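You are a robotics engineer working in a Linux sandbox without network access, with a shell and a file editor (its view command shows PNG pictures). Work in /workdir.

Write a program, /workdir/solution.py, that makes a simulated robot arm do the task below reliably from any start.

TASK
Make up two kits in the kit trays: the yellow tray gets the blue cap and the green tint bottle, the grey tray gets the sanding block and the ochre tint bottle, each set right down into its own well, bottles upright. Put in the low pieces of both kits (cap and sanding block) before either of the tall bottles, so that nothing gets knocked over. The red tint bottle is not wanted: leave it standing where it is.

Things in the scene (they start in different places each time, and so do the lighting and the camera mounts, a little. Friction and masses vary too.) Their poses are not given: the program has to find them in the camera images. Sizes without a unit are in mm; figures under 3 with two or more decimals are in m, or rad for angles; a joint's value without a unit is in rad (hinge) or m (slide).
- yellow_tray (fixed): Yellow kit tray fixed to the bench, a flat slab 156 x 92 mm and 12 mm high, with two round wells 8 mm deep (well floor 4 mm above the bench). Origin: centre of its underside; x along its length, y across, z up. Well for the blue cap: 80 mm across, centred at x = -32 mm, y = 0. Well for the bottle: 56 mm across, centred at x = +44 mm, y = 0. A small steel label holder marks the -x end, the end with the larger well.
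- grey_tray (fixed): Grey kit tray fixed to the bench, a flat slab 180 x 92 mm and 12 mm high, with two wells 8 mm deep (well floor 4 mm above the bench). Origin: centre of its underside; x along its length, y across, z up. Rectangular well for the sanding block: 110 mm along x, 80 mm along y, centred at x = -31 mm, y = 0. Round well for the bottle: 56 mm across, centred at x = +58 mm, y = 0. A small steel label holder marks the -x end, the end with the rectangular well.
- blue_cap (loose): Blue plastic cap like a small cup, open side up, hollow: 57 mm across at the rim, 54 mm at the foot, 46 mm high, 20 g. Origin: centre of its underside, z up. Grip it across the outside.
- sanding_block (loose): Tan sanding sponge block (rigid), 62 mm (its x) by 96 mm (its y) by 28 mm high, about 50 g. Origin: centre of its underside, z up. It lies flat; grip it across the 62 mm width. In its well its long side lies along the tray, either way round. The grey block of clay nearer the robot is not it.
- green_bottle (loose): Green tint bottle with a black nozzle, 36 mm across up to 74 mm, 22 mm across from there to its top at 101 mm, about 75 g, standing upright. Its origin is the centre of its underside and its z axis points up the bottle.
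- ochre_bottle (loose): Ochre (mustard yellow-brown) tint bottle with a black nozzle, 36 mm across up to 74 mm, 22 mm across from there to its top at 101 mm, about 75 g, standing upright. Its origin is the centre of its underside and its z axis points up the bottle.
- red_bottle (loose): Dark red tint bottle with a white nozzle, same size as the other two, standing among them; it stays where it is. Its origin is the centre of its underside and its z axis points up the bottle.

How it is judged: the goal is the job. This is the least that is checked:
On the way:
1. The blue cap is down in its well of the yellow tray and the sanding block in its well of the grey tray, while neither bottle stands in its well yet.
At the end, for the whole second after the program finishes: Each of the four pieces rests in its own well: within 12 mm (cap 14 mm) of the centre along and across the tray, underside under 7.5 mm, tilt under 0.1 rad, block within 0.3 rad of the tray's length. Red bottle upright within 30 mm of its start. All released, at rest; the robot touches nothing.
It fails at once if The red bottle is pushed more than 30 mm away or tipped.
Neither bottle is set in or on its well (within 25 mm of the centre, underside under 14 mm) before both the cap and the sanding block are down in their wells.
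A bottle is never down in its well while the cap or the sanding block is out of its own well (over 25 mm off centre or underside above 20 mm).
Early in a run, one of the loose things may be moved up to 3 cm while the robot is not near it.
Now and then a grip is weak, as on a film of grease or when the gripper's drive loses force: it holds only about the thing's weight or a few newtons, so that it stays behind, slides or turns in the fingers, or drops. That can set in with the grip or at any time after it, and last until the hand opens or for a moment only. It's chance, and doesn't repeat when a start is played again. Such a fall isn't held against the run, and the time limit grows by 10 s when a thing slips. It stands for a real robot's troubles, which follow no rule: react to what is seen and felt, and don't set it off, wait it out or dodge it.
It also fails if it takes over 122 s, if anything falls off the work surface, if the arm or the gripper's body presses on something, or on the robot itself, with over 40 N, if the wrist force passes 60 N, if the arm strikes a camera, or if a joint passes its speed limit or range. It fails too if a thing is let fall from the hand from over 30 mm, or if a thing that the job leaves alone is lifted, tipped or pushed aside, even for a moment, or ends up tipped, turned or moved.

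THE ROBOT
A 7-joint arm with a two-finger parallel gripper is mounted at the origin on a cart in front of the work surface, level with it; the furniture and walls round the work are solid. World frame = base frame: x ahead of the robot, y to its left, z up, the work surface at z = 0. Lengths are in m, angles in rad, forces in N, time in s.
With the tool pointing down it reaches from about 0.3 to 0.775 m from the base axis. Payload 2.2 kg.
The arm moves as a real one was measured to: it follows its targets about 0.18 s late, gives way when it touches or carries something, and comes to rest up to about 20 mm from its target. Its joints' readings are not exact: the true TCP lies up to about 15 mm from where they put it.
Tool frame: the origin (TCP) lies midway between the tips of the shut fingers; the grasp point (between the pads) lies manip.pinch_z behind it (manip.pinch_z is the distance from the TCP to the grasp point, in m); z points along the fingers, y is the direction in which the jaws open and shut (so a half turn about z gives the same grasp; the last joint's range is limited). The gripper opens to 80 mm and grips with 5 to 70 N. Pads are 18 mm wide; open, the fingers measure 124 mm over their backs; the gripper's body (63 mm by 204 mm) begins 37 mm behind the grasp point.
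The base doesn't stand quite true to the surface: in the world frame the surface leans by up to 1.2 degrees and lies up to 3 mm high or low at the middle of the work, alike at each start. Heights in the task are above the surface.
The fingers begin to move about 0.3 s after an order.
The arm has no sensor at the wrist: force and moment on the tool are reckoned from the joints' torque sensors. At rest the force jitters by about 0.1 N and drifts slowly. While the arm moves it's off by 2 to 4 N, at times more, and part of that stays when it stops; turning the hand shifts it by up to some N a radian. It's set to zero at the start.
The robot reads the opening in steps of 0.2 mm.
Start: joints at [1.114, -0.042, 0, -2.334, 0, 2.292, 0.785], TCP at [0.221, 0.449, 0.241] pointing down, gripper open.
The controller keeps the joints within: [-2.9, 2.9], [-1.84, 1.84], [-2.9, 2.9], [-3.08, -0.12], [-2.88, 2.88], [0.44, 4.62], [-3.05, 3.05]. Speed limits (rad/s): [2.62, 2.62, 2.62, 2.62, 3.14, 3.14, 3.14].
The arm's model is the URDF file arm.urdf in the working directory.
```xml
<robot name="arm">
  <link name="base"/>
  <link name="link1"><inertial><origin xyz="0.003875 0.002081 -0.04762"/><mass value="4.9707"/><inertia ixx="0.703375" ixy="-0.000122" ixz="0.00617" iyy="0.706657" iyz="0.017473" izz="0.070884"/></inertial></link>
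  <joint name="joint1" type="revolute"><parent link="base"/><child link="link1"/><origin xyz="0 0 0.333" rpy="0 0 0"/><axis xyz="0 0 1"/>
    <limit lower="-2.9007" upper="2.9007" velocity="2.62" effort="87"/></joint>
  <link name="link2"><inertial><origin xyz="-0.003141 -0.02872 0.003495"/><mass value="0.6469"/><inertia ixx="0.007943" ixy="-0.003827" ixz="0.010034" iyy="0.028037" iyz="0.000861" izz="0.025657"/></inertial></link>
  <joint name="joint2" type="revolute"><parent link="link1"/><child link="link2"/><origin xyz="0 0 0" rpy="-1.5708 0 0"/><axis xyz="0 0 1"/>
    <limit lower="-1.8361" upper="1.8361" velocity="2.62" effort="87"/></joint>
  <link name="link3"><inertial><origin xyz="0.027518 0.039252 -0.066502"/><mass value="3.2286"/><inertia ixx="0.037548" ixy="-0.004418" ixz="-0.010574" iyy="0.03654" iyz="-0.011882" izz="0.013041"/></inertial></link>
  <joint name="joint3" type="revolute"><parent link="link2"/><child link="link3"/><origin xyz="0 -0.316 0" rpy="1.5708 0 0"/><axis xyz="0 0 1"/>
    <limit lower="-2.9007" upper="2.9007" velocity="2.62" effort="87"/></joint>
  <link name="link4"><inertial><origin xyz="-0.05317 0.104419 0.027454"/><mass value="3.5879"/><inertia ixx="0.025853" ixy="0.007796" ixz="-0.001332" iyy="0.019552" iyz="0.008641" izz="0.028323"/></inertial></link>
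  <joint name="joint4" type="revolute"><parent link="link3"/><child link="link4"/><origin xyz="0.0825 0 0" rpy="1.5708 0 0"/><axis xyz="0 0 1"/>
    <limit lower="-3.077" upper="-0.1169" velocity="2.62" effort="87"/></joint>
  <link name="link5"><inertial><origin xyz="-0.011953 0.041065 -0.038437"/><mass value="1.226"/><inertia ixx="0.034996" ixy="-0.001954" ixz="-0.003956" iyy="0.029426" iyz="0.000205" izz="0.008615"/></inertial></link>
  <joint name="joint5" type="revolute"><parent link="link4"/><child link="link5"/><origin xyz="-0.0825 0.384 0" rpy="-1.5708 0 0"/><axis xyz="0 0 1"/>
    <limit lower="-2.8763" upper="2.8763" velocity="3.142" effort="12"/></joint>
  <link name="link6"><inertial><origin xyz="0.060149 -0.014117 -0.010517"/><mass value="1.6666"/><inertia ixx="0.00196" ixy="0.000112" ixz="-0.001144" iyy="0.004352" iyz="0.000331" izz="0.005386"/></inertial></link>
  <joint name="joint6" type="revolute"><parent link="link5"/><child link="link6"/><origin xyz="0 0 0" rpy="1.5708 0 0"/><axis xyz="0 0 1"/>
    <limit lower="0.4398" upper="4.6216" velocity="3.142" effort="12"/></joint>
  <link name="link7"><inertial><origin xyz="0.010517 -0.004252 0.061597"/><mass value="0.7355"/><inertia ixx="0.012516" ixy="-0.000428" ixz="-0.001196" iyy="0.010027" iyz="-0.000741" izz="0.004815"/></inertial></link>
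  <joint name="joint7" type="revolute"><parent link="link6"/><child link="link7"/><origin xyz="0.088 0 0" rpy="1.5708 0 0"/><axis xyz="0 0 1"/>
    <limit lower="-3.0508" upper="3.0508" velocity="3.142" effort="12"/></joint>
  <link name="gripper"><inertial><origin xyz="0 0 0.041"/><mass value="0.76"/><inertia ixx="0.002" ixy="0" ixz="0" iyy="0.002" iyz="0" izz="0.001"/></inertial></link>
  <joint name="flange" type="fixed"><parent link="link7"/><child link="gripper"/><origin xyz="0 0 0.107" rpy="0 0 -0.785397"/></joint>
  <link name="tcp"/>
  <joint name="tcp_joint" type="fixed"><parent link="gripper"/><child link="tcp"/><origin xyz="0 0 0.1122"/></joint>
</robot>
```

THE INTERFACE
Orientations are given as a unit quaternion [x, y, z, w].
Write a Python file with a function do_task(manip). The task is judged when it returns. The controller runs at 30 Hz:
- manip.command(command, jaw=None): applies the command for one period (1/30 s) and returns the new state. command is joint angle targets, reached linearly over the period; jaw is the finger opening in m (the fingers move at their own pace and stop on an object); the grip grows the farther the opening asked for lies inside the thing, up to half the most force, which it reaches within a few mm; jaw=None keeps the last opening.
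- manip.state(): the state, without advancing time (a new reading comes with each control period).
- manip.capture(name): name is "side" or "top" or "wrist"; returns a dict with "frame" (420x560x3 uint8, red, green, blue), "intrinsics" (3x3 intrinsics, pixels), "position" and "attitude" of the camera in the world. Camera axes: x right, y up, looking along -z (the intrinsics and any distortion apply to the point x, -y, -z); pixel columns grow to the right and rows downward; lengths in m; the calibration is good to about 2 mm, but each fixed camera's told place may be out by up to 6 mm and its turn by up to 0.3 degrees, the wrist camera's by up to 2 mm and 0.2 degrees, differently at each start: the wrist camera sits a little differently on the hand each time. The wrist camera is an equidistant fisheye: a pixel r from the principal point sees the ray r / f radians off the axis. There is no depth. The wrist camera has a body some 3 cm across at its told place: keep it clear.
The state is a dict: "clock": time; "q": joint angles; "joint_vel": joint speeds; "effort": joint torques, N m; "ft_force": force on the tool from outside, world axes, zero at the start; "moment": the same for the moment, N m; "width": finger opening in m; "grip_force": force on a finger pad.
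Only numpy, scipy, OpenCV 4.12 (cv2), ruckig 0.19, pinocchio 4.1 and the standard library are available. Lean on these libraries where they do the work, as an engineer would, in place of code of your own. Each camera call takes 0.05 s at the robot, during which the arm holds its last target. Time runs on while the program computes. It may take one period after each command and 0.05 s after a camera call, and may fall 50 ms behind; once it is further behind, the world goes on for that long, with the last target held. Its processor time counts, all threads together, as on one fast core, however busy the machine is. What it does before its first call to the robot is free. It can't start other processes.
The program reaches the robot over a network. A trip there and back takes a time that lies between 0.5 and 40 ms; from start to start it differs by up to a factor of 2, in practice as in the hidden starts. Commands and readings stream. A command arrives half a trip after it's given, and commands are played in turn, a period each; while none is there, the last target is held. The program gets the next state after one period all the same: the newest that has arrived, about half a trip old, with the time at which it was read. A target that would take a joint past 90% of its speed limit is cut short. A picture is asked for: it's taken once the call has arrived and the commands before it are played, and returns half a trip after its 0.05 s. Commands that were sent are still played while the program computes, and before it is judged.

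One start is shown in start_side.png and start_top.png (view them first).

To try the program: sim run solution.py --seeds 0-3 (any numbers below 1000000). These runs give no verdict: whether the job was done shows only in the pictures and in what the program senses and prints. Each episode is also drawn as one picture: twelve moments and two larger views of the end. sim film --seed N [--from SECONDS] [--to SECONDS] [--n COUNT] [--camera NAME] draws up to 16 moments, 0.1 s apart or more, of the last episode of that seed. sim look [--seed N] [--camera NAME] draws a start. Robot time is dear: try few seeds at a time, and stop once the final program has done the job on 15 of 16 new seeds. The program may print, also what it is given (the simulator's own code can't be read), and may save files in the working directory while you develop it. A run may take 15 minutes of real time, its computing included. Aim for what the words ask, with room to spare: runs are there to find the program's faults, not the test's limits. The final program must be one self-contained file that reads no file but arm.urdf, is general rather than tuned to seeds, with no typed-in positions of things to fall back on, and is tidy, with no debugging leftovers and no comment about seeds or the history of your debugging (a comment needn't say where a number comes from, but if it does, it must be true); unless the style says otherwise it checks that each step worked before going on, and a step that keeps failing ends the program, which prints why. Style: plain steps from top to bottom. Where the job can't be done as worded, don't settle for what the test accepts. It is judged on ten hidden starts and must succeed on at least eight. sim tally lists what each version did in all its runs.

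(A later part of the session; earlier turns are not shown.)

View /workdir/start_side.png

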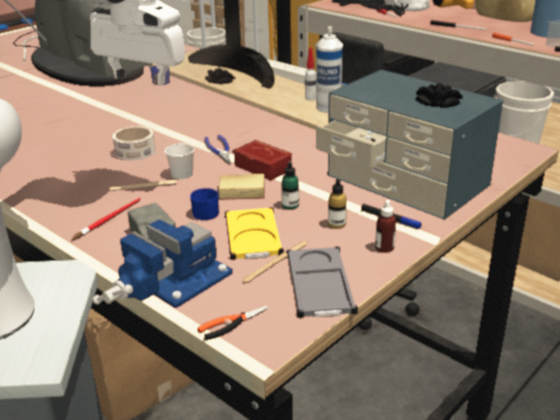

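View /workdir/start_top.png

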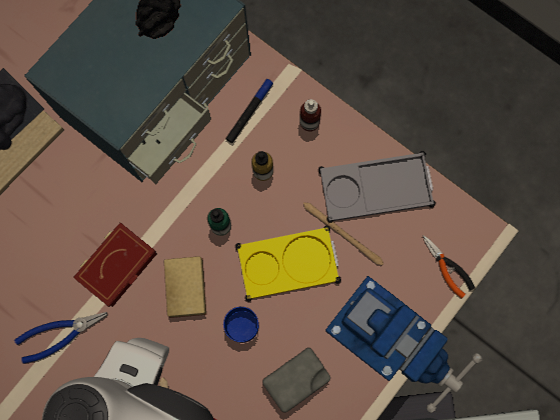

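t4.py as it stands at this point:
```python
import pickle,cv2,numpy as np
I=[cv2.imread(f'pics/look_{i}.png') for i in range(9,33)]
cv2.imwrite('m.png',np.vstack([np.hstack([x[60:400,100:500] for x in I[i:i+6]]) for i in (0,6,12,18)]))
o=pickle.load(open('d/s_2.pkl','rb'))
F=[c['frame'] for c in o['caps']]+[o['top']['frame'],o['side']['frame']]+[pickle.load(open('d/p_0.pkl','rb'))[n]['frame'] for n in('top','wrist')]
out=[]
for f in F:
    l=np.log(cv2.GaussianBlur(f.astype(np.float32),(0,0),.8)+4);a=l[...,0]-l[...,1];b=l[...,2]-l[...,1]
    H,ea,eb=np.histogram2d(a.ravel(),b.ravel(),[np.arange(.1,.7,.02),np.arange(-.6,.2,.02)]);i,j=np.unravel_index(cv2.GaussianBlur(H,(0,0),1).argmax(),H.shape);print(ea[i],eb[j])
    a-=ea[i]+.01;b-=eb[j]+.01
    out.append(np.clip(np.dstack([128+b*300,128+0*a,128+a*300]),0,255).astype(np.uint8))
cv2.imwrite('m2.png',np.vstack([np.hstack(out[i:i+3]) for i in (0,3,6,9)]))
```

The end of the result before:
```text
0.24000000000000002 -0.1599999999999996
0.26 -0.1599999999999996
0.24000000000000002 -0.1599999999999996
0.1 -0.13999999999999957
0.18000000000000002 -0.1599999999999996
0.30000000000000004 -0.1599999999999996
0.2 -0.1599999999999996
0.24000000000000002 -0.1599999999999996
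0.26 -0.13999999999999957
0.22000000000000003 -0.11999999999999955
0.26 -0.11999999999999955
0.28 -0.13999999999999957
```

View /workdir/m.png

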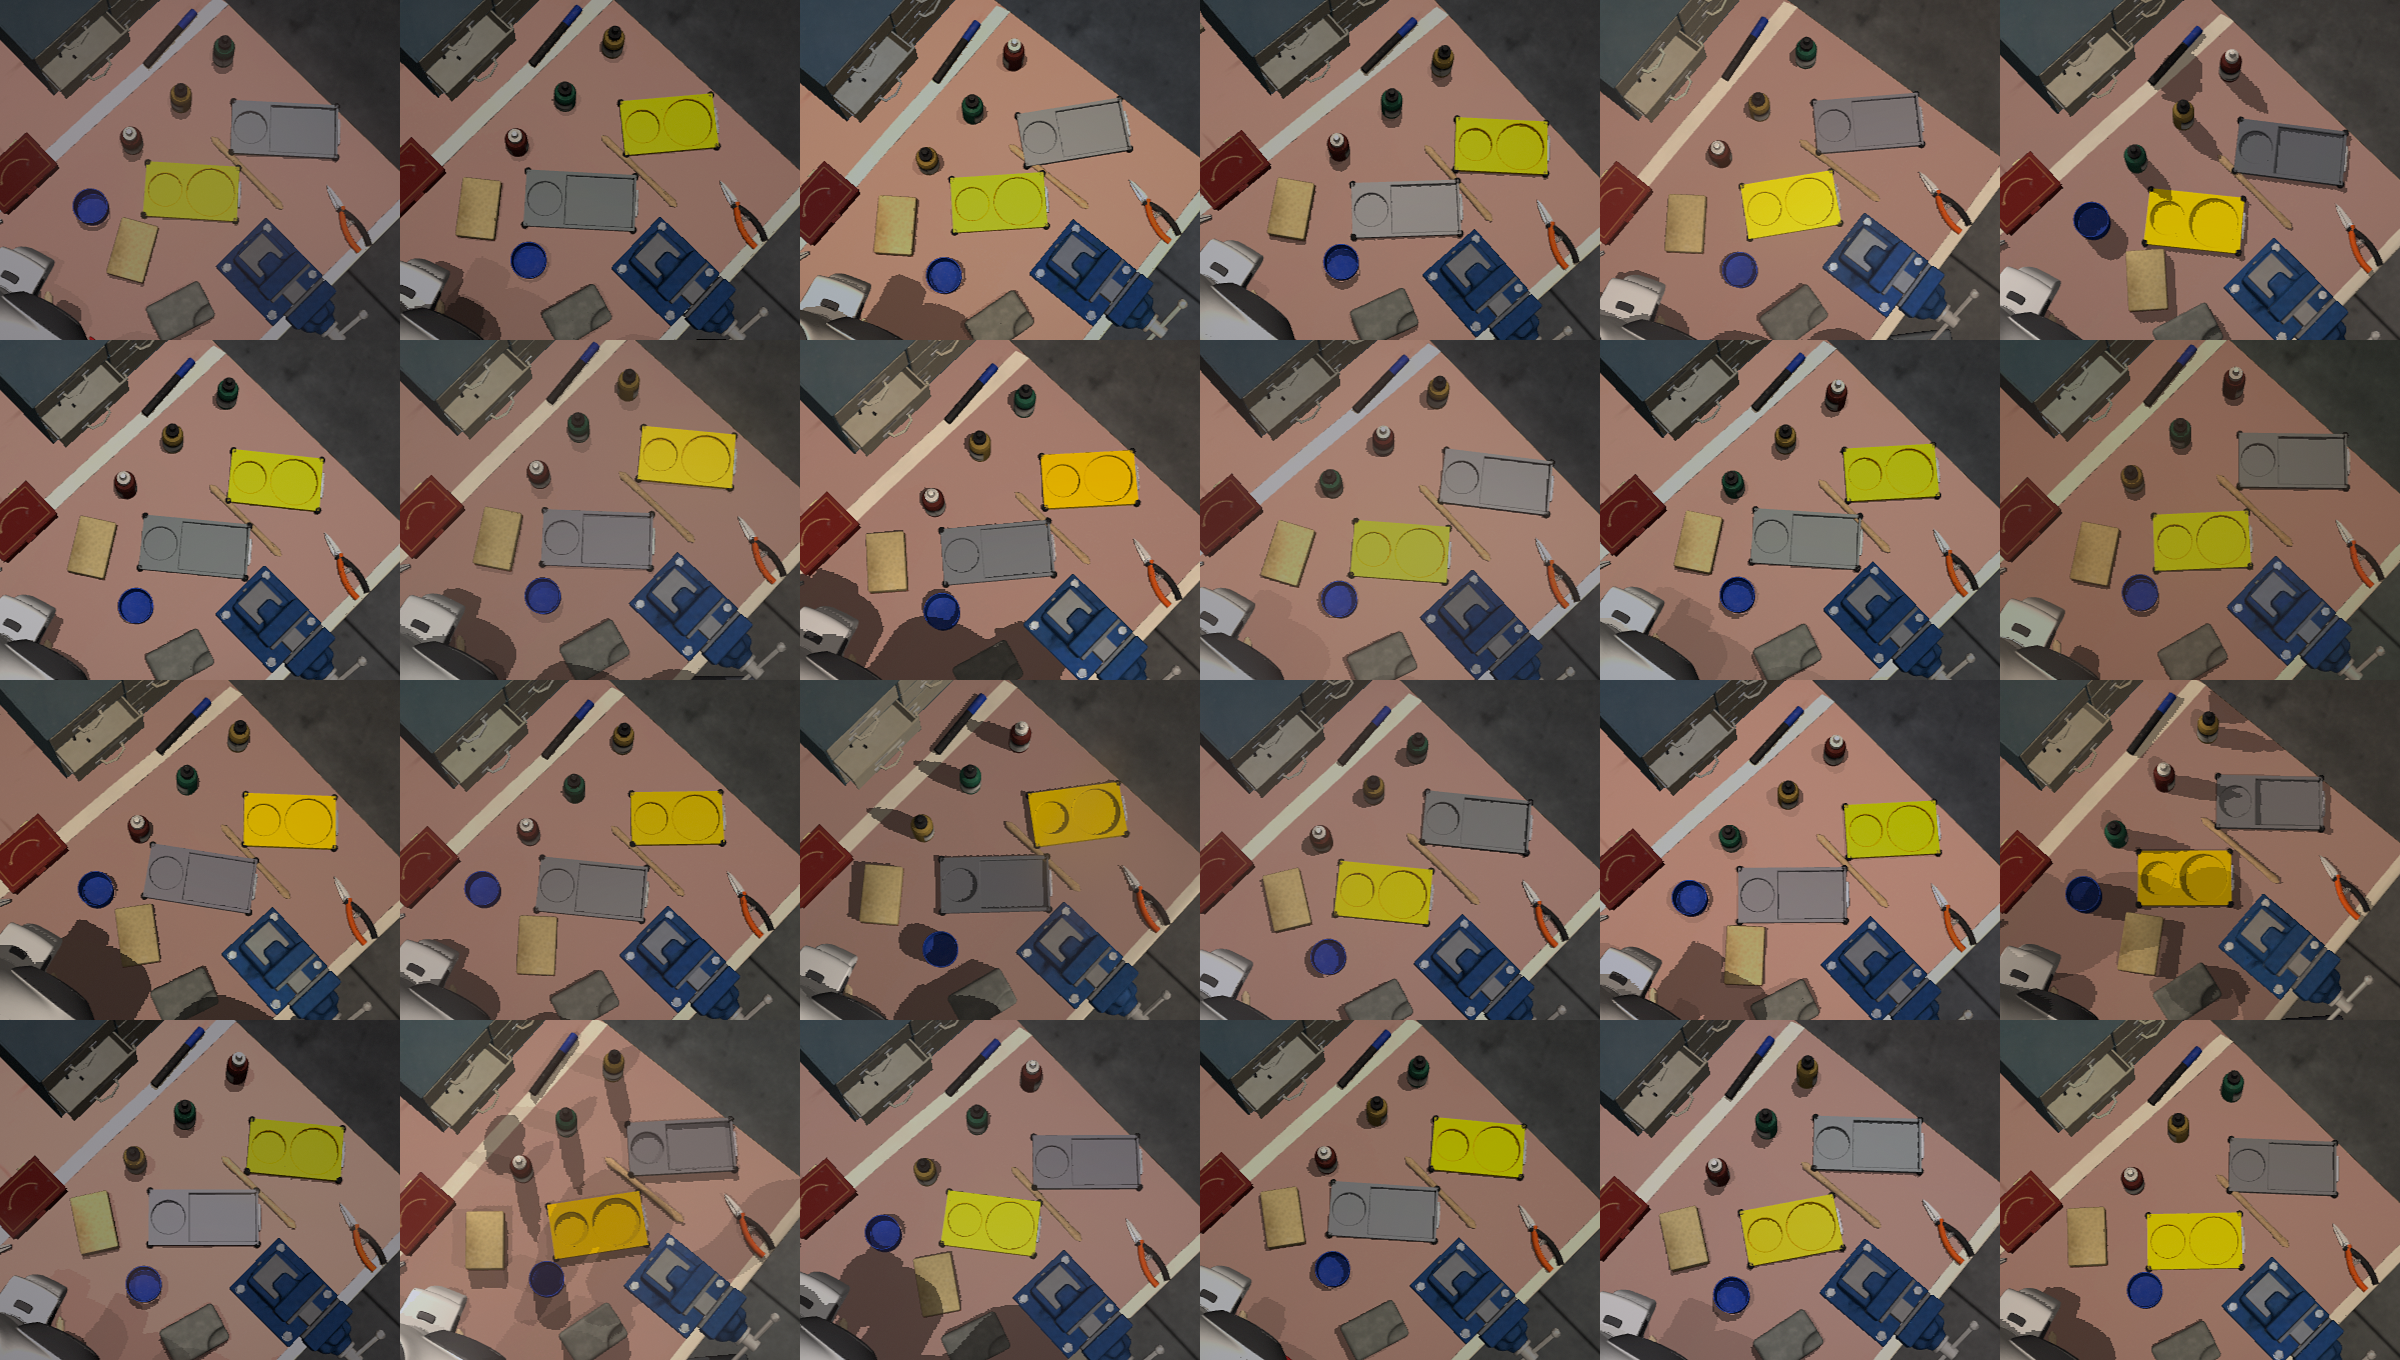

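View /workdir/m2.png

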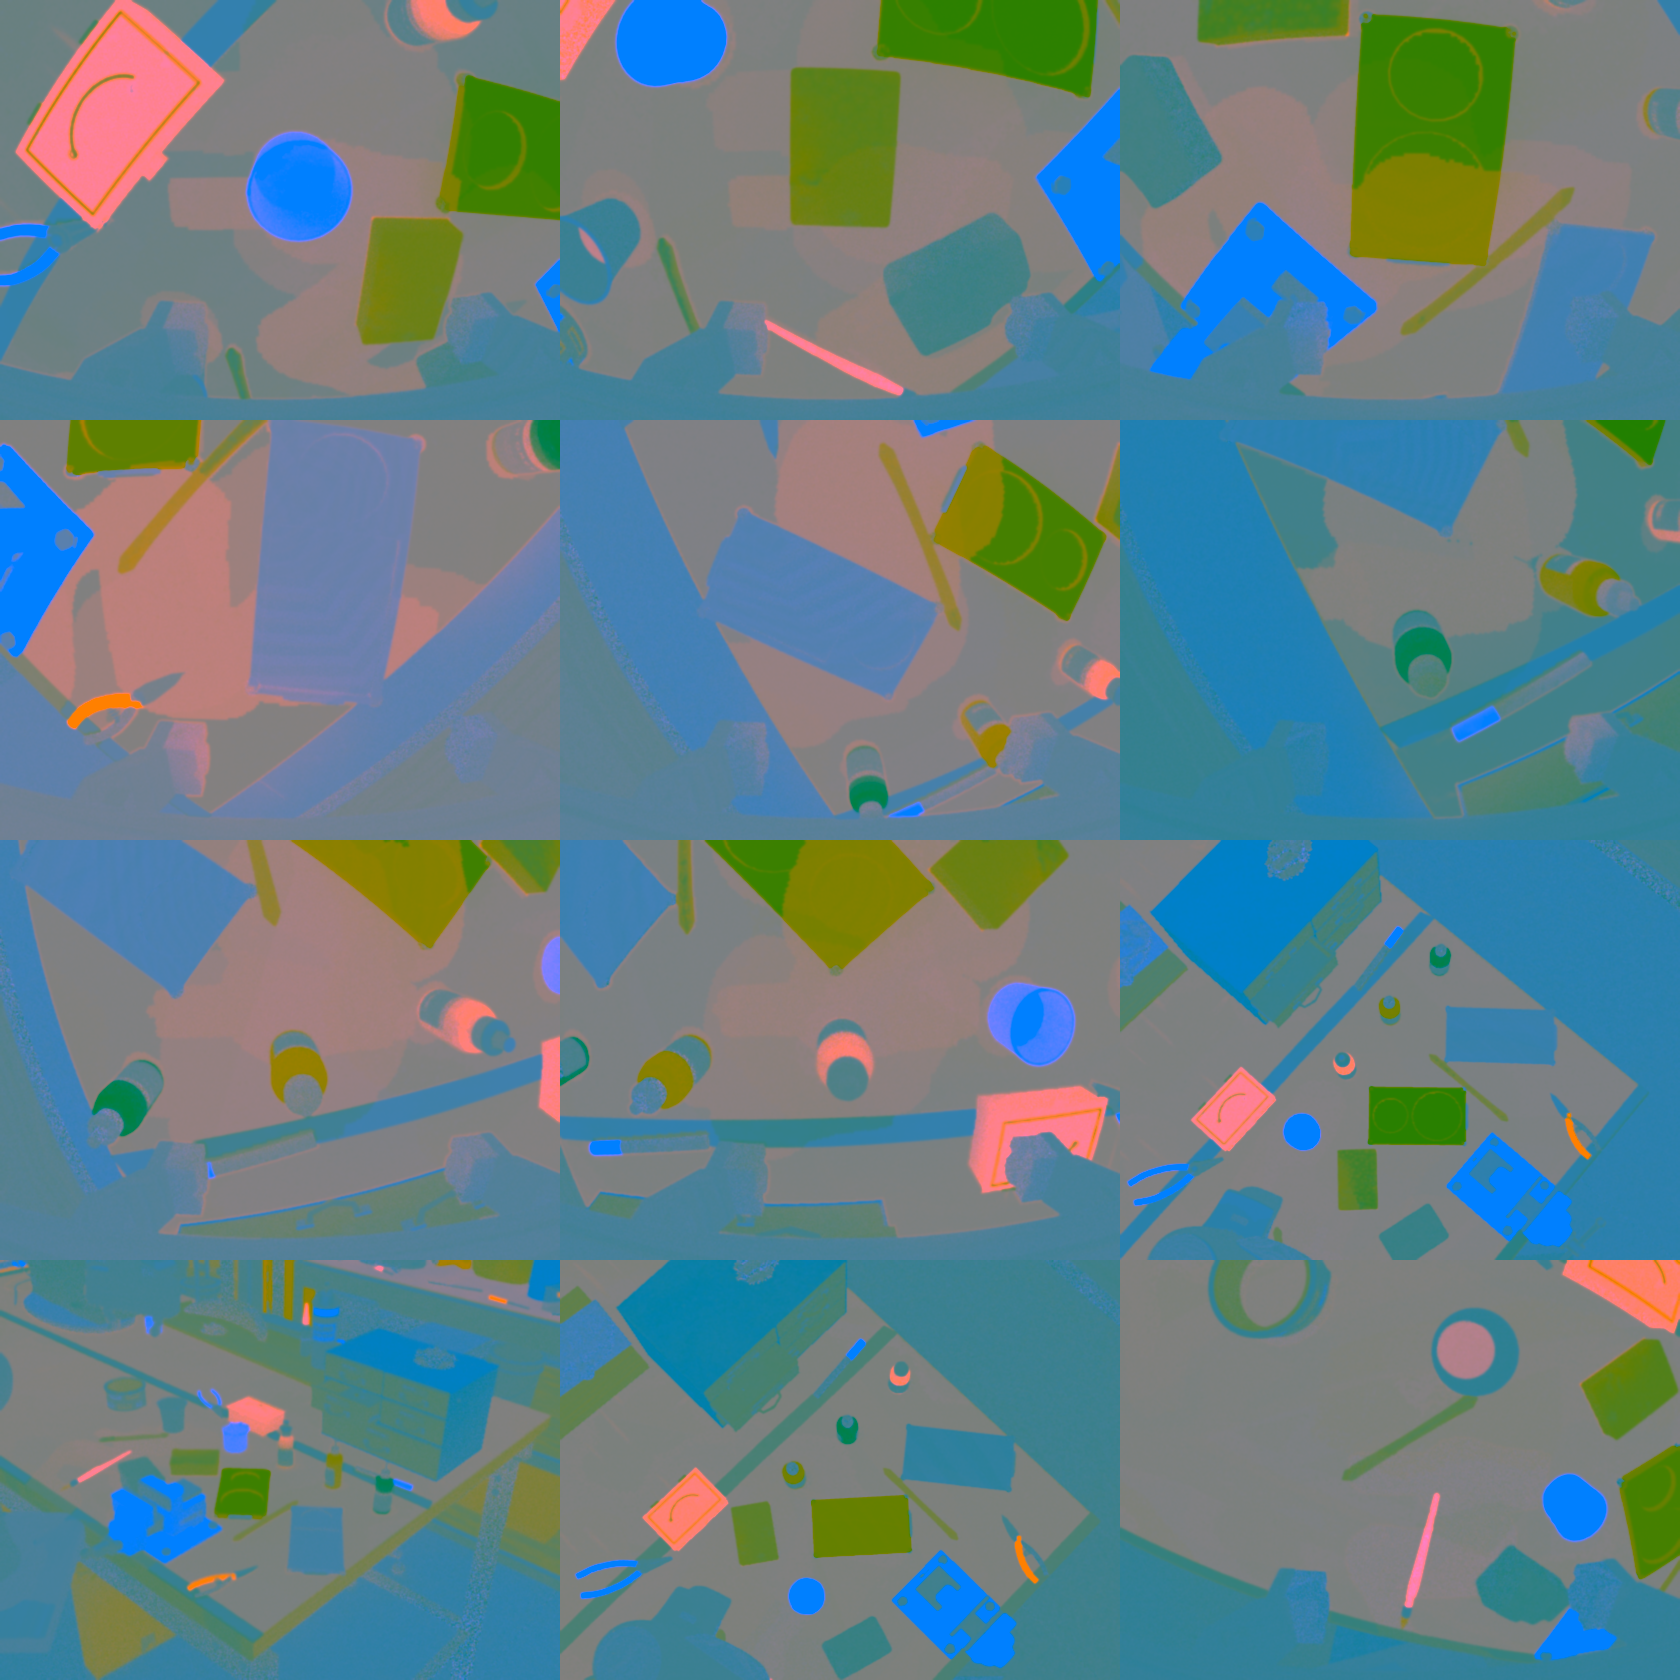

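```bash
cd /workdir; cat > part1.py <<'E'
"""Make up two kits: cap and sanding block into their wells first, then the two bottles.

The fixed cameras give the layout and the free space. The wrist camera measures each
tray and piece from close by, in the arm's own coordinates, so that the arm's reading
errors cancel. Pieces are carried slowly and low, round whatever stands in the way.
Lengths are in m and angles in rad; poses are 4x4 matrices.
"""
from collections import deque
from dataclasses import dataclass
from itertools import product

import cv2
import numpy as np
import pinocchio as pin
from scipy import ndimage
from scipy.spatial.transform import Rotation

cv2.setNumThreads(1)


class Failed(Exception):
    """A step did not work; the message says why."""


def make_pose(position=(0, 0, 0), yaw=0.0, pitch=0.0):
    pose = np.eye(4)
    pose[:3, :3] = Rotation.from_euler("ZY", [yaw, pitch]).as_matrix()
    pose[:3, 3] = position
    return pose


def transform(pose, points):
    return np.asarray(points) @ pose[:3, :3].T + pose[:3, 3]


def heading(pose):
    """Yaw of a pose, taken from its y axis so that it holds at any pitch."""
    return np.arctan2(-pose[0, 1], pose[1, 1])


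def tilt(pose):
    return np.arccos(np.clip(pose[2, 2], -1, 1))


def ramp(value, low, high):
    return np.clip((value - low) / (high - low), 0, 1)


# ---------------------------------------------------------------- the things

def lathe(*profile):
    """Points of a round body with the given (radius, height) profile."""
    angles = np.linspace(0, 2 * np.pi, 36, endpoint=False)
    return np.array([(r * np.cos(a), r * np.sin(a), z) for r, z in profile for a in angles])


def box(low, high, spacing=1.0):
    """Points on the faces of a box; by default its corners only."""
    axes = [np.linspace(a, b, int(np.ceil((b - a) / spacing)) + 1) for a, b in zip(low, high)]
    points = np.array(list(product(*axes)))
    return points[(np.isclose(points, low) | np.isclose(points, high)).any(axis=1)]


@dataclass(eq=False)
class Thing:
    name: str
    parts: list             # convex parts of the visible shape
    size: tuple             # length (x), width across the jaws (y), height
    colour: tuple           # hue, its tolerance, least and most saturation (see View)
    colour_height: float    # height at which the colour shows best from above
    round: bool = False
    grip_height: float = 0.0    # fingertips above the underside
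    pose: np.ndarray = None


def bottle(name, colour):
    parts = [lathe((0.018, 0.001), (0.018, 0.056), (0.0165, 0.064), (0.0135, 0.070)),
             lathe((0.0105, 0.072), (0.0105, 0.088)),
             lathe((0.005, 0.088), (0.0035, 0.101))]
    return Thing(name, parts, (0.036, 0.036, 0.101), colour, 0.060, True, 0.064)


def slab(name, size, colour, grip_height=0.0):
    x, y, z = size
    return Thing(name, [box((-x / 2, -y / 2, 0), (x / 2, y / 2, z))], size, colour, z, False, grip_height)


# ---------------------------------------------------------------- vision

class View:
    """A picture with its camera. Colours are log ratios (red/green, blue/green) taken
    relative to the bench, which makes them nearly blind to shadows and the lamps' tint."""

    def __init__(self, shot, fisheye=False):
        self.rgb = shot["frame"].astype(np.float32)
        self.focal = shot["intrinsics"][0, 0]
        self.centre = shot["intrinsics"][:2, 2]
        self.position = np.array(shot["position"], float)
        self.axes = Rotation.from_quat(shot["attitude"]).as_matrix() * [1, -1, -1]
        self.fisheye = fisheye
        self.hidden = np.zeros(self.rgb.shape[:2], np.float32)

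        log = np.log(cv2.GaussianBlur(self.rgb, (0, 0), 0.6) + 6)
        chroma = log[..., ::2] - log[..., 1:2]
        sample, red = chroma[::4, ::4], self.rgb[::4, ::4, 0]
        pinkish = ((abs(sample - (0.28, -0.15)) < (0.16, 0.17)).all(axis=-1) & (red > 50) & (red < 215))
        chroma -= np.median(sample[pinkish], axis=0)
        self.features = np.dstack([chroma, 0.2 * log[..., 1]])

    def in_camera(self, points):
        return (points - self.position) @ self.axes

    def project(self, points):
        p = self.in_camera(points)
        if self.fisheye:
            r = np.hypot(p[..., :1], p[..., 1:2]) + 1e-9
            return self.centre + self.focal * p[..., :2] * np.arctan2(r, p[..., 2:]) / r
        return self.centre + self.focal * p[..., :2] / p[..., 2:]


def sample(image, pixels, outside=0.0):
    return cv2.remap(image, pixels.astype(np.float32), None, cv2.INTER_LINEAR,
                     borderMode=cv2.BORDER_CONSTANT, borderValue=outside)


def has_colour(features, colour):
    hue, tolerance, least, most = colour
    saturation = np.hypot(features[..., 0], features[..., 1])
    off = abs((np.arctan2(features[..., 1], features[..., 0]) - hue + np.pi) % (2 * np.pi) - np.pi)
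    return (ramp(off, tolerance + 0.2, tolerance) * ramp(saturation, 0.6 * least, least)
            * ramp(saturation, 1.3 * most, most))


def is_bench(features):
    return ramp(np.hypot(0.75 * features[..., 0], features[..., 1]), 0.17, 0.10)


def outline(view, thing, pose):
    """Points on the thing's silhouette: in the world, in the picture, and outward normals."""
    parts = [transform(pose, part) for part in thing.parts]
    flats = [(p[:, :2] / np.maximum(p[:, 2:], 0.01)).astype(np.float32) for p in map(view.in_camera, parts)]
    orders = [cv2.convexHull(flat, returnPoints=False).ravel() for flat in flats]
    hulls = [flat[order] for flat, order in zip(flats, orders)]
    spacing = cv2.arcLength(hulls[0], True) / 100
    points, tangents = [], []
    for part, order, hull in zip(parts, orders, hulls):
        corners = part[np.r_[order, order[0]]]
        run = np.r_[0, np.cumsum(np.linalg.norm(np.roll(hull, -1, axis=0) - hull, axis=1))]
        where = np.interp(np.arange(spacing / 2, run[-1], spacing), run, np.arange(len(run)))
        edge = np.diff(corners, axis=0)[where.astype(int)]
        on_edge = corners[where.astype(int)] + (where % 1)[:, None] * edge
        seen = view.in_camera(on_edge)
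        free = [all(other is hull or cv2.pointPolygonTest(other, (x / z, y / z), False) < 0 for other in hulls)
                for x, y, z in seen]
        points.append(on_edge[free])
        tangents.append(edge[free])
    points, tangents = np.vstack(points), np.vstack(tangents)
    pixels = view.project(points)
    along = view.project(points + 1e-3 * tangents) - pixels
    normals = along[:, ::-1] * (1, -1) / np.linalg.norm(along, axis=1, keepdims=True)
    return points, pixels, normals


def edge_profiles(view, thing, pixels, normals, reach):
    """Along each normal, from -reach to reach pixels: how much it looks like the
    thing's edge, and the brightness step that pins the edge down."""
    lines = pixels[:, None] + np.arange(-reach - 2, reach + 3)[:, None] * normals[:, None]
    features, rgb = sample(view.features, lines), sample(view.rgb, lines)
    inside, outside = features[:, :-4], features[:, 4:]
    strength = np.tanh(np.linalg.norm(inside - outside, axis=-1) / 0.3)
    strength *= (1 - is_bench(inside)) * (1 - 0.8 * has_colour(outside, thing.colour))
    hidden = sample(view.hidden, lines, outside=1.0)
    strength *= (1 - hidden[:, :-4]) * (1 - hidden[:, 4:])
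    return strength, np.linalg.norm(rgb[:, 3:-1] - rgb[:, 1:-3], axis=-1)


def best_shift(strength, pixels, normals, reach):
    """Offsets along the normals for the shift and zoom that put the outline on most edges."""
    shifts = np.linspace(-reach, reach, 13)
    outward = ((pixels - pixels.mean(axis=0)) * normals).sum(axis=1)
    moves = np.array(list(product(shifts, shifts, np.linspace(-0.06, 0.06, 5))))
    offsets = moves @ np.c_[normals, outward].T
    columns = np.clip(np.rint(offsets).astype(int) + reach, 0, 2 * reach)
    return offsets[strength[np.arange(len(pixels)), columns].sum(axis=1).argmax()]


def fit(view, thing, prior, freedom):
    """Fit the thing's silhouette to the picture. `freedom` is how far the pose may be from
    `prior`, along and about its own axes. Returns the pose and the share of the outline
    that lies on an edge (0 when too little of it is in sight)."""
    pose, reach = prior, 18 if view.fisheye else 7
    steps = np.arange(-reach, reach + 1)
    for count, window in enumerate((4, 4, 3, 2, 2, 1.5)):
        points, pixels, normals = outline(view, thing, pose)
        in_sight = sample(view.hidden, pixels[None], outside=1.0)[0] < 0.5
        if in_sight.mean() < 0.4:
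            return prior, 0.0
        strength, step = edge_profiles(view, thing, pixels, normals, reach)
        expected = best_shift(strength, pixels, normals, reach) if count == 0 else np.zeros(len(points))
        score = strength * np.exp(-0.5 * ((steps - expected[:, None]) / window) ** 2)
        near = (abs(steps - steps[score.argmax(axis=1)][:, None]) <= 2) * strength * step ** 2 + 1e-9
        offset = near @ steps / near.sum(axis=1)
        weight = score.max(axis=1) / (1 + (2 * (offset - expected) / window) ** 2)

        slopes = np.stack([((view.project(points + 1e-4 * axis) - pixels) * normals).sum(axis=1) / 1e-4
                           for axis in pose[:3, :3].T], axis=1)
        jacobian = np.c_[slopes, np.cross((points - pose[:3, 3]) @ pose[:3, :3], slopes)]
        stiffness = 4 / np.square(freedom)
        back = pin.log6(np.linalg.inv(pose) @ prior).vector
        change = np.linalg.solve(jacobian.T * weight @ jacobian + np.diag(stiffness),
                                 jacobian.T @ (weight * offset) + stiffness * back)
        pose = pose @ pin.exp6(change).homogeneous
    on_edge = (score.max(axis=1) > 0.35) & (abs(offset) < (2.0 if view.fisheye else 1.2))
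    return pose, on_edge[in_sight].mean()


def colour_spots(view, thing, centre, radius, count):
    """The places round `centre` where a patch of the thing's colour and size shows best,
    as (score, pose), the best first."""
    cell = 0.003
    length, width, _ = thing.size
    half = int((np.hypot(length, width) / 2 + 0.015) / cell)
    ticks = np.arange(-int(radius / cell) - half, int(radius / cell) + half + 1) * cell
    plane = np.dstack(np.meshgrid(ticks, ticks, indexing="ij") + (np.full((len(ticks),) * 2, thing.colour_height),))
    colour = has_colour(sample(view.features, view.project(plane + centre)), thing.colour).astype(np.float32)

    x, y = np.mgrid[-half:half + 1, -half:half + 1] * cell
    yaws = [0.0] if thing.round else np.arange(0, np.pi, np.pi / 24)
    scores = []
    for yaw in yaws:
        u, v = x * np.cos(yaw) + y * np.sin(yaw), y * np.cos(yaw) - x * np.sin(yaw)
        out = np.hypot(x, y) - width / 2 if thing.round else np.maximum(abs(u) - length / 2, abs(v) - width / 2)
        patch, surround = out < 0, (out > 0.004) & (out < 0.014)
        kernel = patch / patch.sum() - surround / surround.sum()
        scores.append(cv2.matchTemplate(colour, kernel.astype(np.float32), cv2.TM_CCORR))
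    best, best_yaw = np.max(scores, axis=0), np.argmax(scores, axis=0)
    spots = []
    for _ in range(count):
        i, j = np.unravel_index(best.argmax(), best.shape)
        spots.append((best[i, j], make_pose(centre + (ticks[i + half], ticks[j + half], 0), yaws[best_yaw[i, j]])))
        cv2.circle(best, (int(j), int(i)), int(width / cell), -1.0, cv2.FILLED)
    return spots
E
cat > t5.py <<'E'
from part1 import *
import pickle,time
o=pickle.load(open('d/p_0.pkl','rb'))
T=[slab('yellow',(.156,.092,.012),(-1.65,.4,.7,9)),slab('grey',(.18,.092,.012),(2.55,.35,.2,.5)),slab('block',(.096,.062,.028),(-1.85,.4,.2,.6)),
Thing('cap',[lathe((.027,0),(.0285,.046))],(.057,.057,.046),(1.9,.4,.5,9),.035,True),bottle('green',(-3.0,.5,.35,9)),bottle('ochre',(-1.7,.35,.25,9)),bottle('red',(.1,.6,.2,9))]
out=[];S={t.name:[] for t in T}
for i in list(range(1,7))+list(range(9,33)):
    f=cv2.imread(f'pics/look_{i}.png');v=View(dict(o['top'],frame=f[...,::-1]));line=''
    for t in T:
        sp=colour_spots(v,t,np.array([.5,.2,0]),.33,3);r=[(s,*fit(v,t,p,(.05,.05,.001,.001,.001,.5))) for s,p in sp]
        r.sort(key=lambda x:-x[0]*x[2]);line+=' | %s %.2f %.2f (%.2f %.2f)'%(t.name,r[0][0],r[0][2],r[1][0],r[1][2])
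        P=r[0][1]
        for u in outline(v,t,P)[1]: f[int(np.clip(u[1]+.5,0,419)),int(np.clip(u[0]+.5,0,559))]=(0,255,0) if t.name!='ochre' else (255,255,0)
        ft=sample(v.features,v.project(transform(P,lathe((.015,t.colour_height))))[None])[0];S[t.name].append(np.median(ft,0)[:2])
    print(i,line);out.append(f[60:400,100:500])
for k,s in S.items():
    s=np.array(s);print(k,np.percentile(np.arctan2(s[:,1],s[:,0])%(2*np.pi),[0,10,50,90,100]).round(2),np.percentile(np.hypot(*s.T),[0,10,50,90,100]).round(2))
cv2.imwrite('m.png',np.vstack([np.hstack(out[i:i+6]) for i in range(0,30,6)]))
E
time python3 t5.py
```

View /workdir/m.png

```text
1  | yellow 0.98 0.99 (0.28 0.39) | grey 0.92 0.87 (0.59 0.26) | block 0.97 0.95 (0.22 0.20) | cap 0.98 1.00 (0.22 0.16) | green 0.77 0.95 (0.40 0.21) | ochre 0.61 0.91 (0.56 0.34) | red 0.57 0.73 (0.50 0.40)
2  | yellow 0.99 0.97 (0.28 0.30) | grey 0.98 0.85 (0.57 0.30) | block 0.99 0.76 (0.23 0.26) | cap 0.95 1.00 (0.23 0.18) | green 0.77 0.91 (0.50 0.55) | ochre 0.70 0.94 (0.54 0.32) | red 0.52 0.70 (0.50 0.42)
3  | yellow 0.96 0.98 (0.27 0.32) | grey 0.90 0.93 (0.56 0.30) | block 0.96 0.73 (0.21 0.27) | cap 0.97 0.97 (0.22 0.18) | green 0.70 0.95 (0.38 0.24) | ochre 0.67 0.97 (0.55 0.36) | red 0.60 0.61 (0.50 0.39)
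4  | yellow 0.97 0.99 (0.25 0.33) | grey 0.96 0.89 (0.58 0.33) | block 0.99 0.78 (0.21 0.23) | cap 0.97 1.00 (0.22 0.09) | green 0.78 0.85 (0.41 0.17) | ochre 0.71 0.77 (0.55 0.35) | red 0.53 0.73 (0.52 0.41)
5  | yellow 1.00 0.97 (0.28 0.33) | grey 0.90 0.86 (0.60 0.14) | block 0.97 0.98 (0.21 0.31) | cap 0.99 1.00 (0.22 0.21) | green 0.75 1.00 (0.29 0.32) | ochre 0.66 0.97 (0.69 0.39) | red 0.50 0.87 (0.50 0.37)
6  | yellow 0.96 0.96 (0.26 0.32) | grey 0.94 0.93 (0.62 0.07) | block 0.93 0.71 (0.21 0.17) | cap 0.97 1.00 (0.11 0.46) | green 0.71 0.97 (0.34 0.35) | ochre 0.65 0.97 (0.58 0.36) | red 0.60 0.66 (0.52 0.38)
9  | yellow 0.95 0.99 (0.26 0.37) | grey 0.87 0.84 (0.56 0.21) | block 0.95 0.68 (0.19 0.27) | cap 0.95 0.99 (0.38 0.35) | green 0.46 0.38 (0.31 0.22) | ochre 0.54 0.58 (0.53 0.38) | red 0.50 0.40 (0.50 0.36)
10  | yellow 0.98 0.99 (0.28 0.27) | grey 0.95 0.90 (0.55 0.25) | block 0.99 0.99 (0.25 0.31) | cap 0.97 1.00 (0.22 0.21) | green 0.78 0.94 (0.33 0.33) | ochre 0.70 0.93 (0.54 0.32) | red 0.61 0.68 (0.52 0.36)
11  | yellow 0.95 1.00 (0.28 0.37) | grey 0.92 0.89 (0.59 0.18) | block 0.95 0.75 (0.19 0.25) | cap 0.94 1.00 (0.13 0.43) | green 0.74 0.96 (0.53 0.26) | ochre 0.63 0.94 (0.58 0.39) | red 0.71 0.81 (0.53 0.38)
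12  | yellow 0.97 0.90 (0.28 0.34) | grey 0.96 0.86 (0.58 0.08) | block 0.96 0.74 (0.23 0.27) | cap 0.95 0.97 (0.22 0.20) | green 0.73 1.00 (0.38 0.20) | ochre 0.68 0.97 (0.57 0.31) | red 0.61 0.82 (0.51 0.37)
13  | yellow 0.97 0.97 (0.25 0.30) | grey 0.89 0.91 (0.61 0.14) | block 0.96 0.75 (0.22 0.24) | cap 0.94 1.00 (0.22 0.24) | green 0.73 0.97 (0.38 0.18) | ochre 0.61 0.52 (0.55 0.33) | red 0.52 0.36 (0.50 0.37)
14  | yellow 0.99 0.95 (0.28 0.34) | grey 0.96 0.89 (0.61 0.12) | block 0.95 0.88 (0.25 0.24) | cap 0.97 1.00 (0.21 0.17) | green 0.75 0.97 (0.39 0.21) | ochre 0.71 0.99 (0.55 0.37) | red 0.63 0.81 (0.50 0.38)
15  | yellow 0.97 0.93 (0.24 0.27) | grey 0.94 0.93 (0.55 0.27) | block 0.96 0.73 (0.20 0.25) | cap 0.94 1.00 (0.21 0.18) | green 0.76 1.00 (0.40 0.28) | ochre 0.67 0.96 (0.56 0.36) | red 0.59 0.63 (0.53 0.36)
16  | yellow 1.00 1.00 (0.27 0.32) | grey 0.96 0.86 (0.57 0.31) | block 0.97 0.75 (0.22 0.31) | cap 0.97 1.00 (0.28 0.41) | green 0.56 0.54 (0.47 0.17) | ochre 0.69 0.68 (0.54 0.33) | red 0.52 0.40 (0.51 0.39)
17  | yellow 0.97 1.00 (0.28 0.29) | grey 0.97 0.81 (0.56 0.34) | block 0.97 0.99 (0.23 0.25) | cap 0.97 0.99 (0.22 0.07) | green 0.76 0.98 (0.40 0.21) | ochre 0.70 0.97 (0.54 0.36) | red 0.55 0.89 (0.50 0.41)
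18  | yellow 0.97 0.97 (0.28 0.30) | grey 0.91 0.86 (0.58 0.09) | block 0.97 0.98 (0.19 0.28) | cap 0.95 1.00 (0.39 0.32) | green 0.40 0.46 (0.15 0.10) | ochre 0.64 0.39 (0.58 0.37) | red 0.50 0.39 (0.52 0.36)
19  | yellow 0.97 0.96 (0.27 0.31) | grey 0.92 0.94 (0.57 0.11) | block 0.96 0.60 (0.21 0.31) | cap 0.96 0.96 (0.21 0.23) | green 0.72 1.00 (0.36 0.26) | ochre 0.67 1.00 (0.55 0.34) | red 0.61 0.69 (0.53 0.37)
20  | yellow 0.98 0.98 (0.28 0.38) | grey 0.91 0.82 (0.44 0.09) | block 0.97 0.77 (0.22 0.26) | cap 0.93 0.98 (0.37 0.31) | green 0.46 0.59 (0.47 0.33) | ochre 0.57 0.56 (0.54 0.37) | red 0.52 0.39 (0.49 0.40)
21  | yellow 0.98 0.67 (0.28 0.22) | grey 0.94 0.90 (0.57 0.19) | block 0.94 0.75 (0.22 0.37) | cap 0.94 0.96 (0.21 0.08) | green 0.76 1.00 (0.32 0.26) | ochre 0.69 0.99 (0.57 0.31) | red 0.55 0.71 (0.50 0.39)
22  | yellow 0.98 0.86 (0.26 0.25) | grey 0.94 0.90 (0.47 0.46) | block 0.95 0.75 (0.20 0.31) | cap 0.97 1.00 (0.25 0.43) | green 0.66 0.88 (0.48 0.19) | ochre 0.68 0.85 (0.54 0.32) | red 0.50 0.40 (0.49 0.41)
23  | yellow 0.98 0.98 (0.27 0.24) | grey 0.91 0.88 (0.57 0.28) | block 0.97 0.54 (0.22 0.13) | cap 0.94 1.00 (0.28 0.39) | green 0.73 0.82 (0.29 0.26) | ochre 0.62 0.78 (0.54 0.34) | red 0.57 0.60 (0.52 0.38)
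24  | yellow 0.97 0.97 (0.27 0.35) | grey 0.89 0.85 (0.54 0.33) | block 0.95 0.56 (0.19 0.26) | cap 0.92 1.00 (0.13 0.44) | green 0.39 0.38 (0.26 0.12) | ochre 0.56 0.36 (0.55 0.34) | red 0.49 0.41 (0.52 0.35)
25  | yellow 0.97 0.88 (0.24 0.31) | grey 0.97 0.93 (0.58 0.15) | block 0.95 0.56 (0.21 0.23) | cap 0.96 0.98 (0.22 0.20) | green 0.71 1.00 (0.41 0.29) | ochre 0.65 0.97 (0.59 0.30) | red 0.59 0.68 (0.52 0.37)
26  | yellow 0.99 0.90 (0.26 0.38) | grey 0.91 0.89 (0.59 0.13) | block 0.93 0.64 (0.21 0.23) | cap 0.97 1.00 (0.22 0.08) | green 0.75 1.00 (0.31 0.25) | ochre 0.72 0.72 (0.54 0.42) | red 0.62 0.67 (0.50 0.39)
27  | yellow 0.99 0.96 (0.25 0.31) | grey 0.97 0.84 (0.53 0.28) | block 0.96 0.60 (0.21 0.25) | cap 0.89 0.98 (0.14 0.40) | green 0.69 0.67 (0.25 0.26) | ochre 0.61 0.33 (0.54 0.36) | red 0.67 0.77 (0.50 0.41)
28  | yellow 0.98 1.00 (0.26 0.41) | grey 0.87 0.83 (0.62 0.30) | block 0.97 0.26 (0.22 0.10) | cap 0.77 1.00 (0.22 0.34) | green 0.49 0.44 (0.30 0.34) | ochre 0.63 0.39 (0.54 0.36) | red 0.52 0.38 (0.50 0.38)
29  | yellow 0.98 0.99 (0.27 0.22) | grey 0.89 0.83 (0.54 0.17) | block 0.93 0.92 (0.24 0.36) | cap 0.98 1.00 (0.22 0.42) | green 0.60 0.69 (0.39 0.21) | ochre 0.64 0.59 (0.54 0.38) | red 0.54 0.45 (0.52 0.40)
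30  | yellow 0.97 0.97 (0.22 0.28) | grey 0.93 0.93 (0.57 0.12) | block 0.96 0.64 (0.23 0.25) | cap 0.95 0.99 (0.21 0.15) | green 0.75 0.94 (0.40 0.17) | ochre 0.70 0.83 (0.54 0.35) | red 0.51 0.67 (0.51 0.38)
31  | yellow 0.97 0.98 (0.24 0.30) | grey 0.93 0.83 (0.58 0.16) | block 0.99 0.76 (0.21 0.27) | cap 0.98 1.00 (0.22 0.22) | green 0.77 0.98 (0.32 0.27) | ochre 0.75 1.00 (0.55 0.34) | red 0.63 0.73 (0.51 0.40)
32  | yellow 0.99 0.99 (0.27 0.38) | grey 0.92 0.91 (0.57 0.16) | block 0.97 0.79 (0.24 0.19) | cap 0.95 0.99 (0.22 0.17) | green 0.77 0.98 (0.42 0.18) | ochre 0.69 0.98 (0.56 0.34) | red 0.51 0.73 (0.50 0.41)
yellow [4.44 4.53 4.61 4.69 4.7 ] [0.91 1.49 2.   3.27 3.33]
grey [2.5  2.61 2.71 2.83 2.88] [0.21 0.23 0.25 0.29 0.29]
block [4.11 4.14 4.33 4.34 4.35] [0.28 0.29 0.3  0.34 0.34]
cap [1.85 2.01 2.19 2.2  2.21] [0.46 0.85 1.08 1.12 1.14]
green [3.29 3.3  3.31 3.36 3.38] [0.28 0.38 0.86 0.9  0.93]
ochre [4.37 4.6  4.64 4.65 4.69] [0.04 0.35 0.58 0.6  1.89]
red [0.02 6.16 6.2  6.24 6.26] [0.22 0.39 0.47 0.55 0.59]

real	0m9.681s
user	0m9.894s
sys	0m0.212s
```

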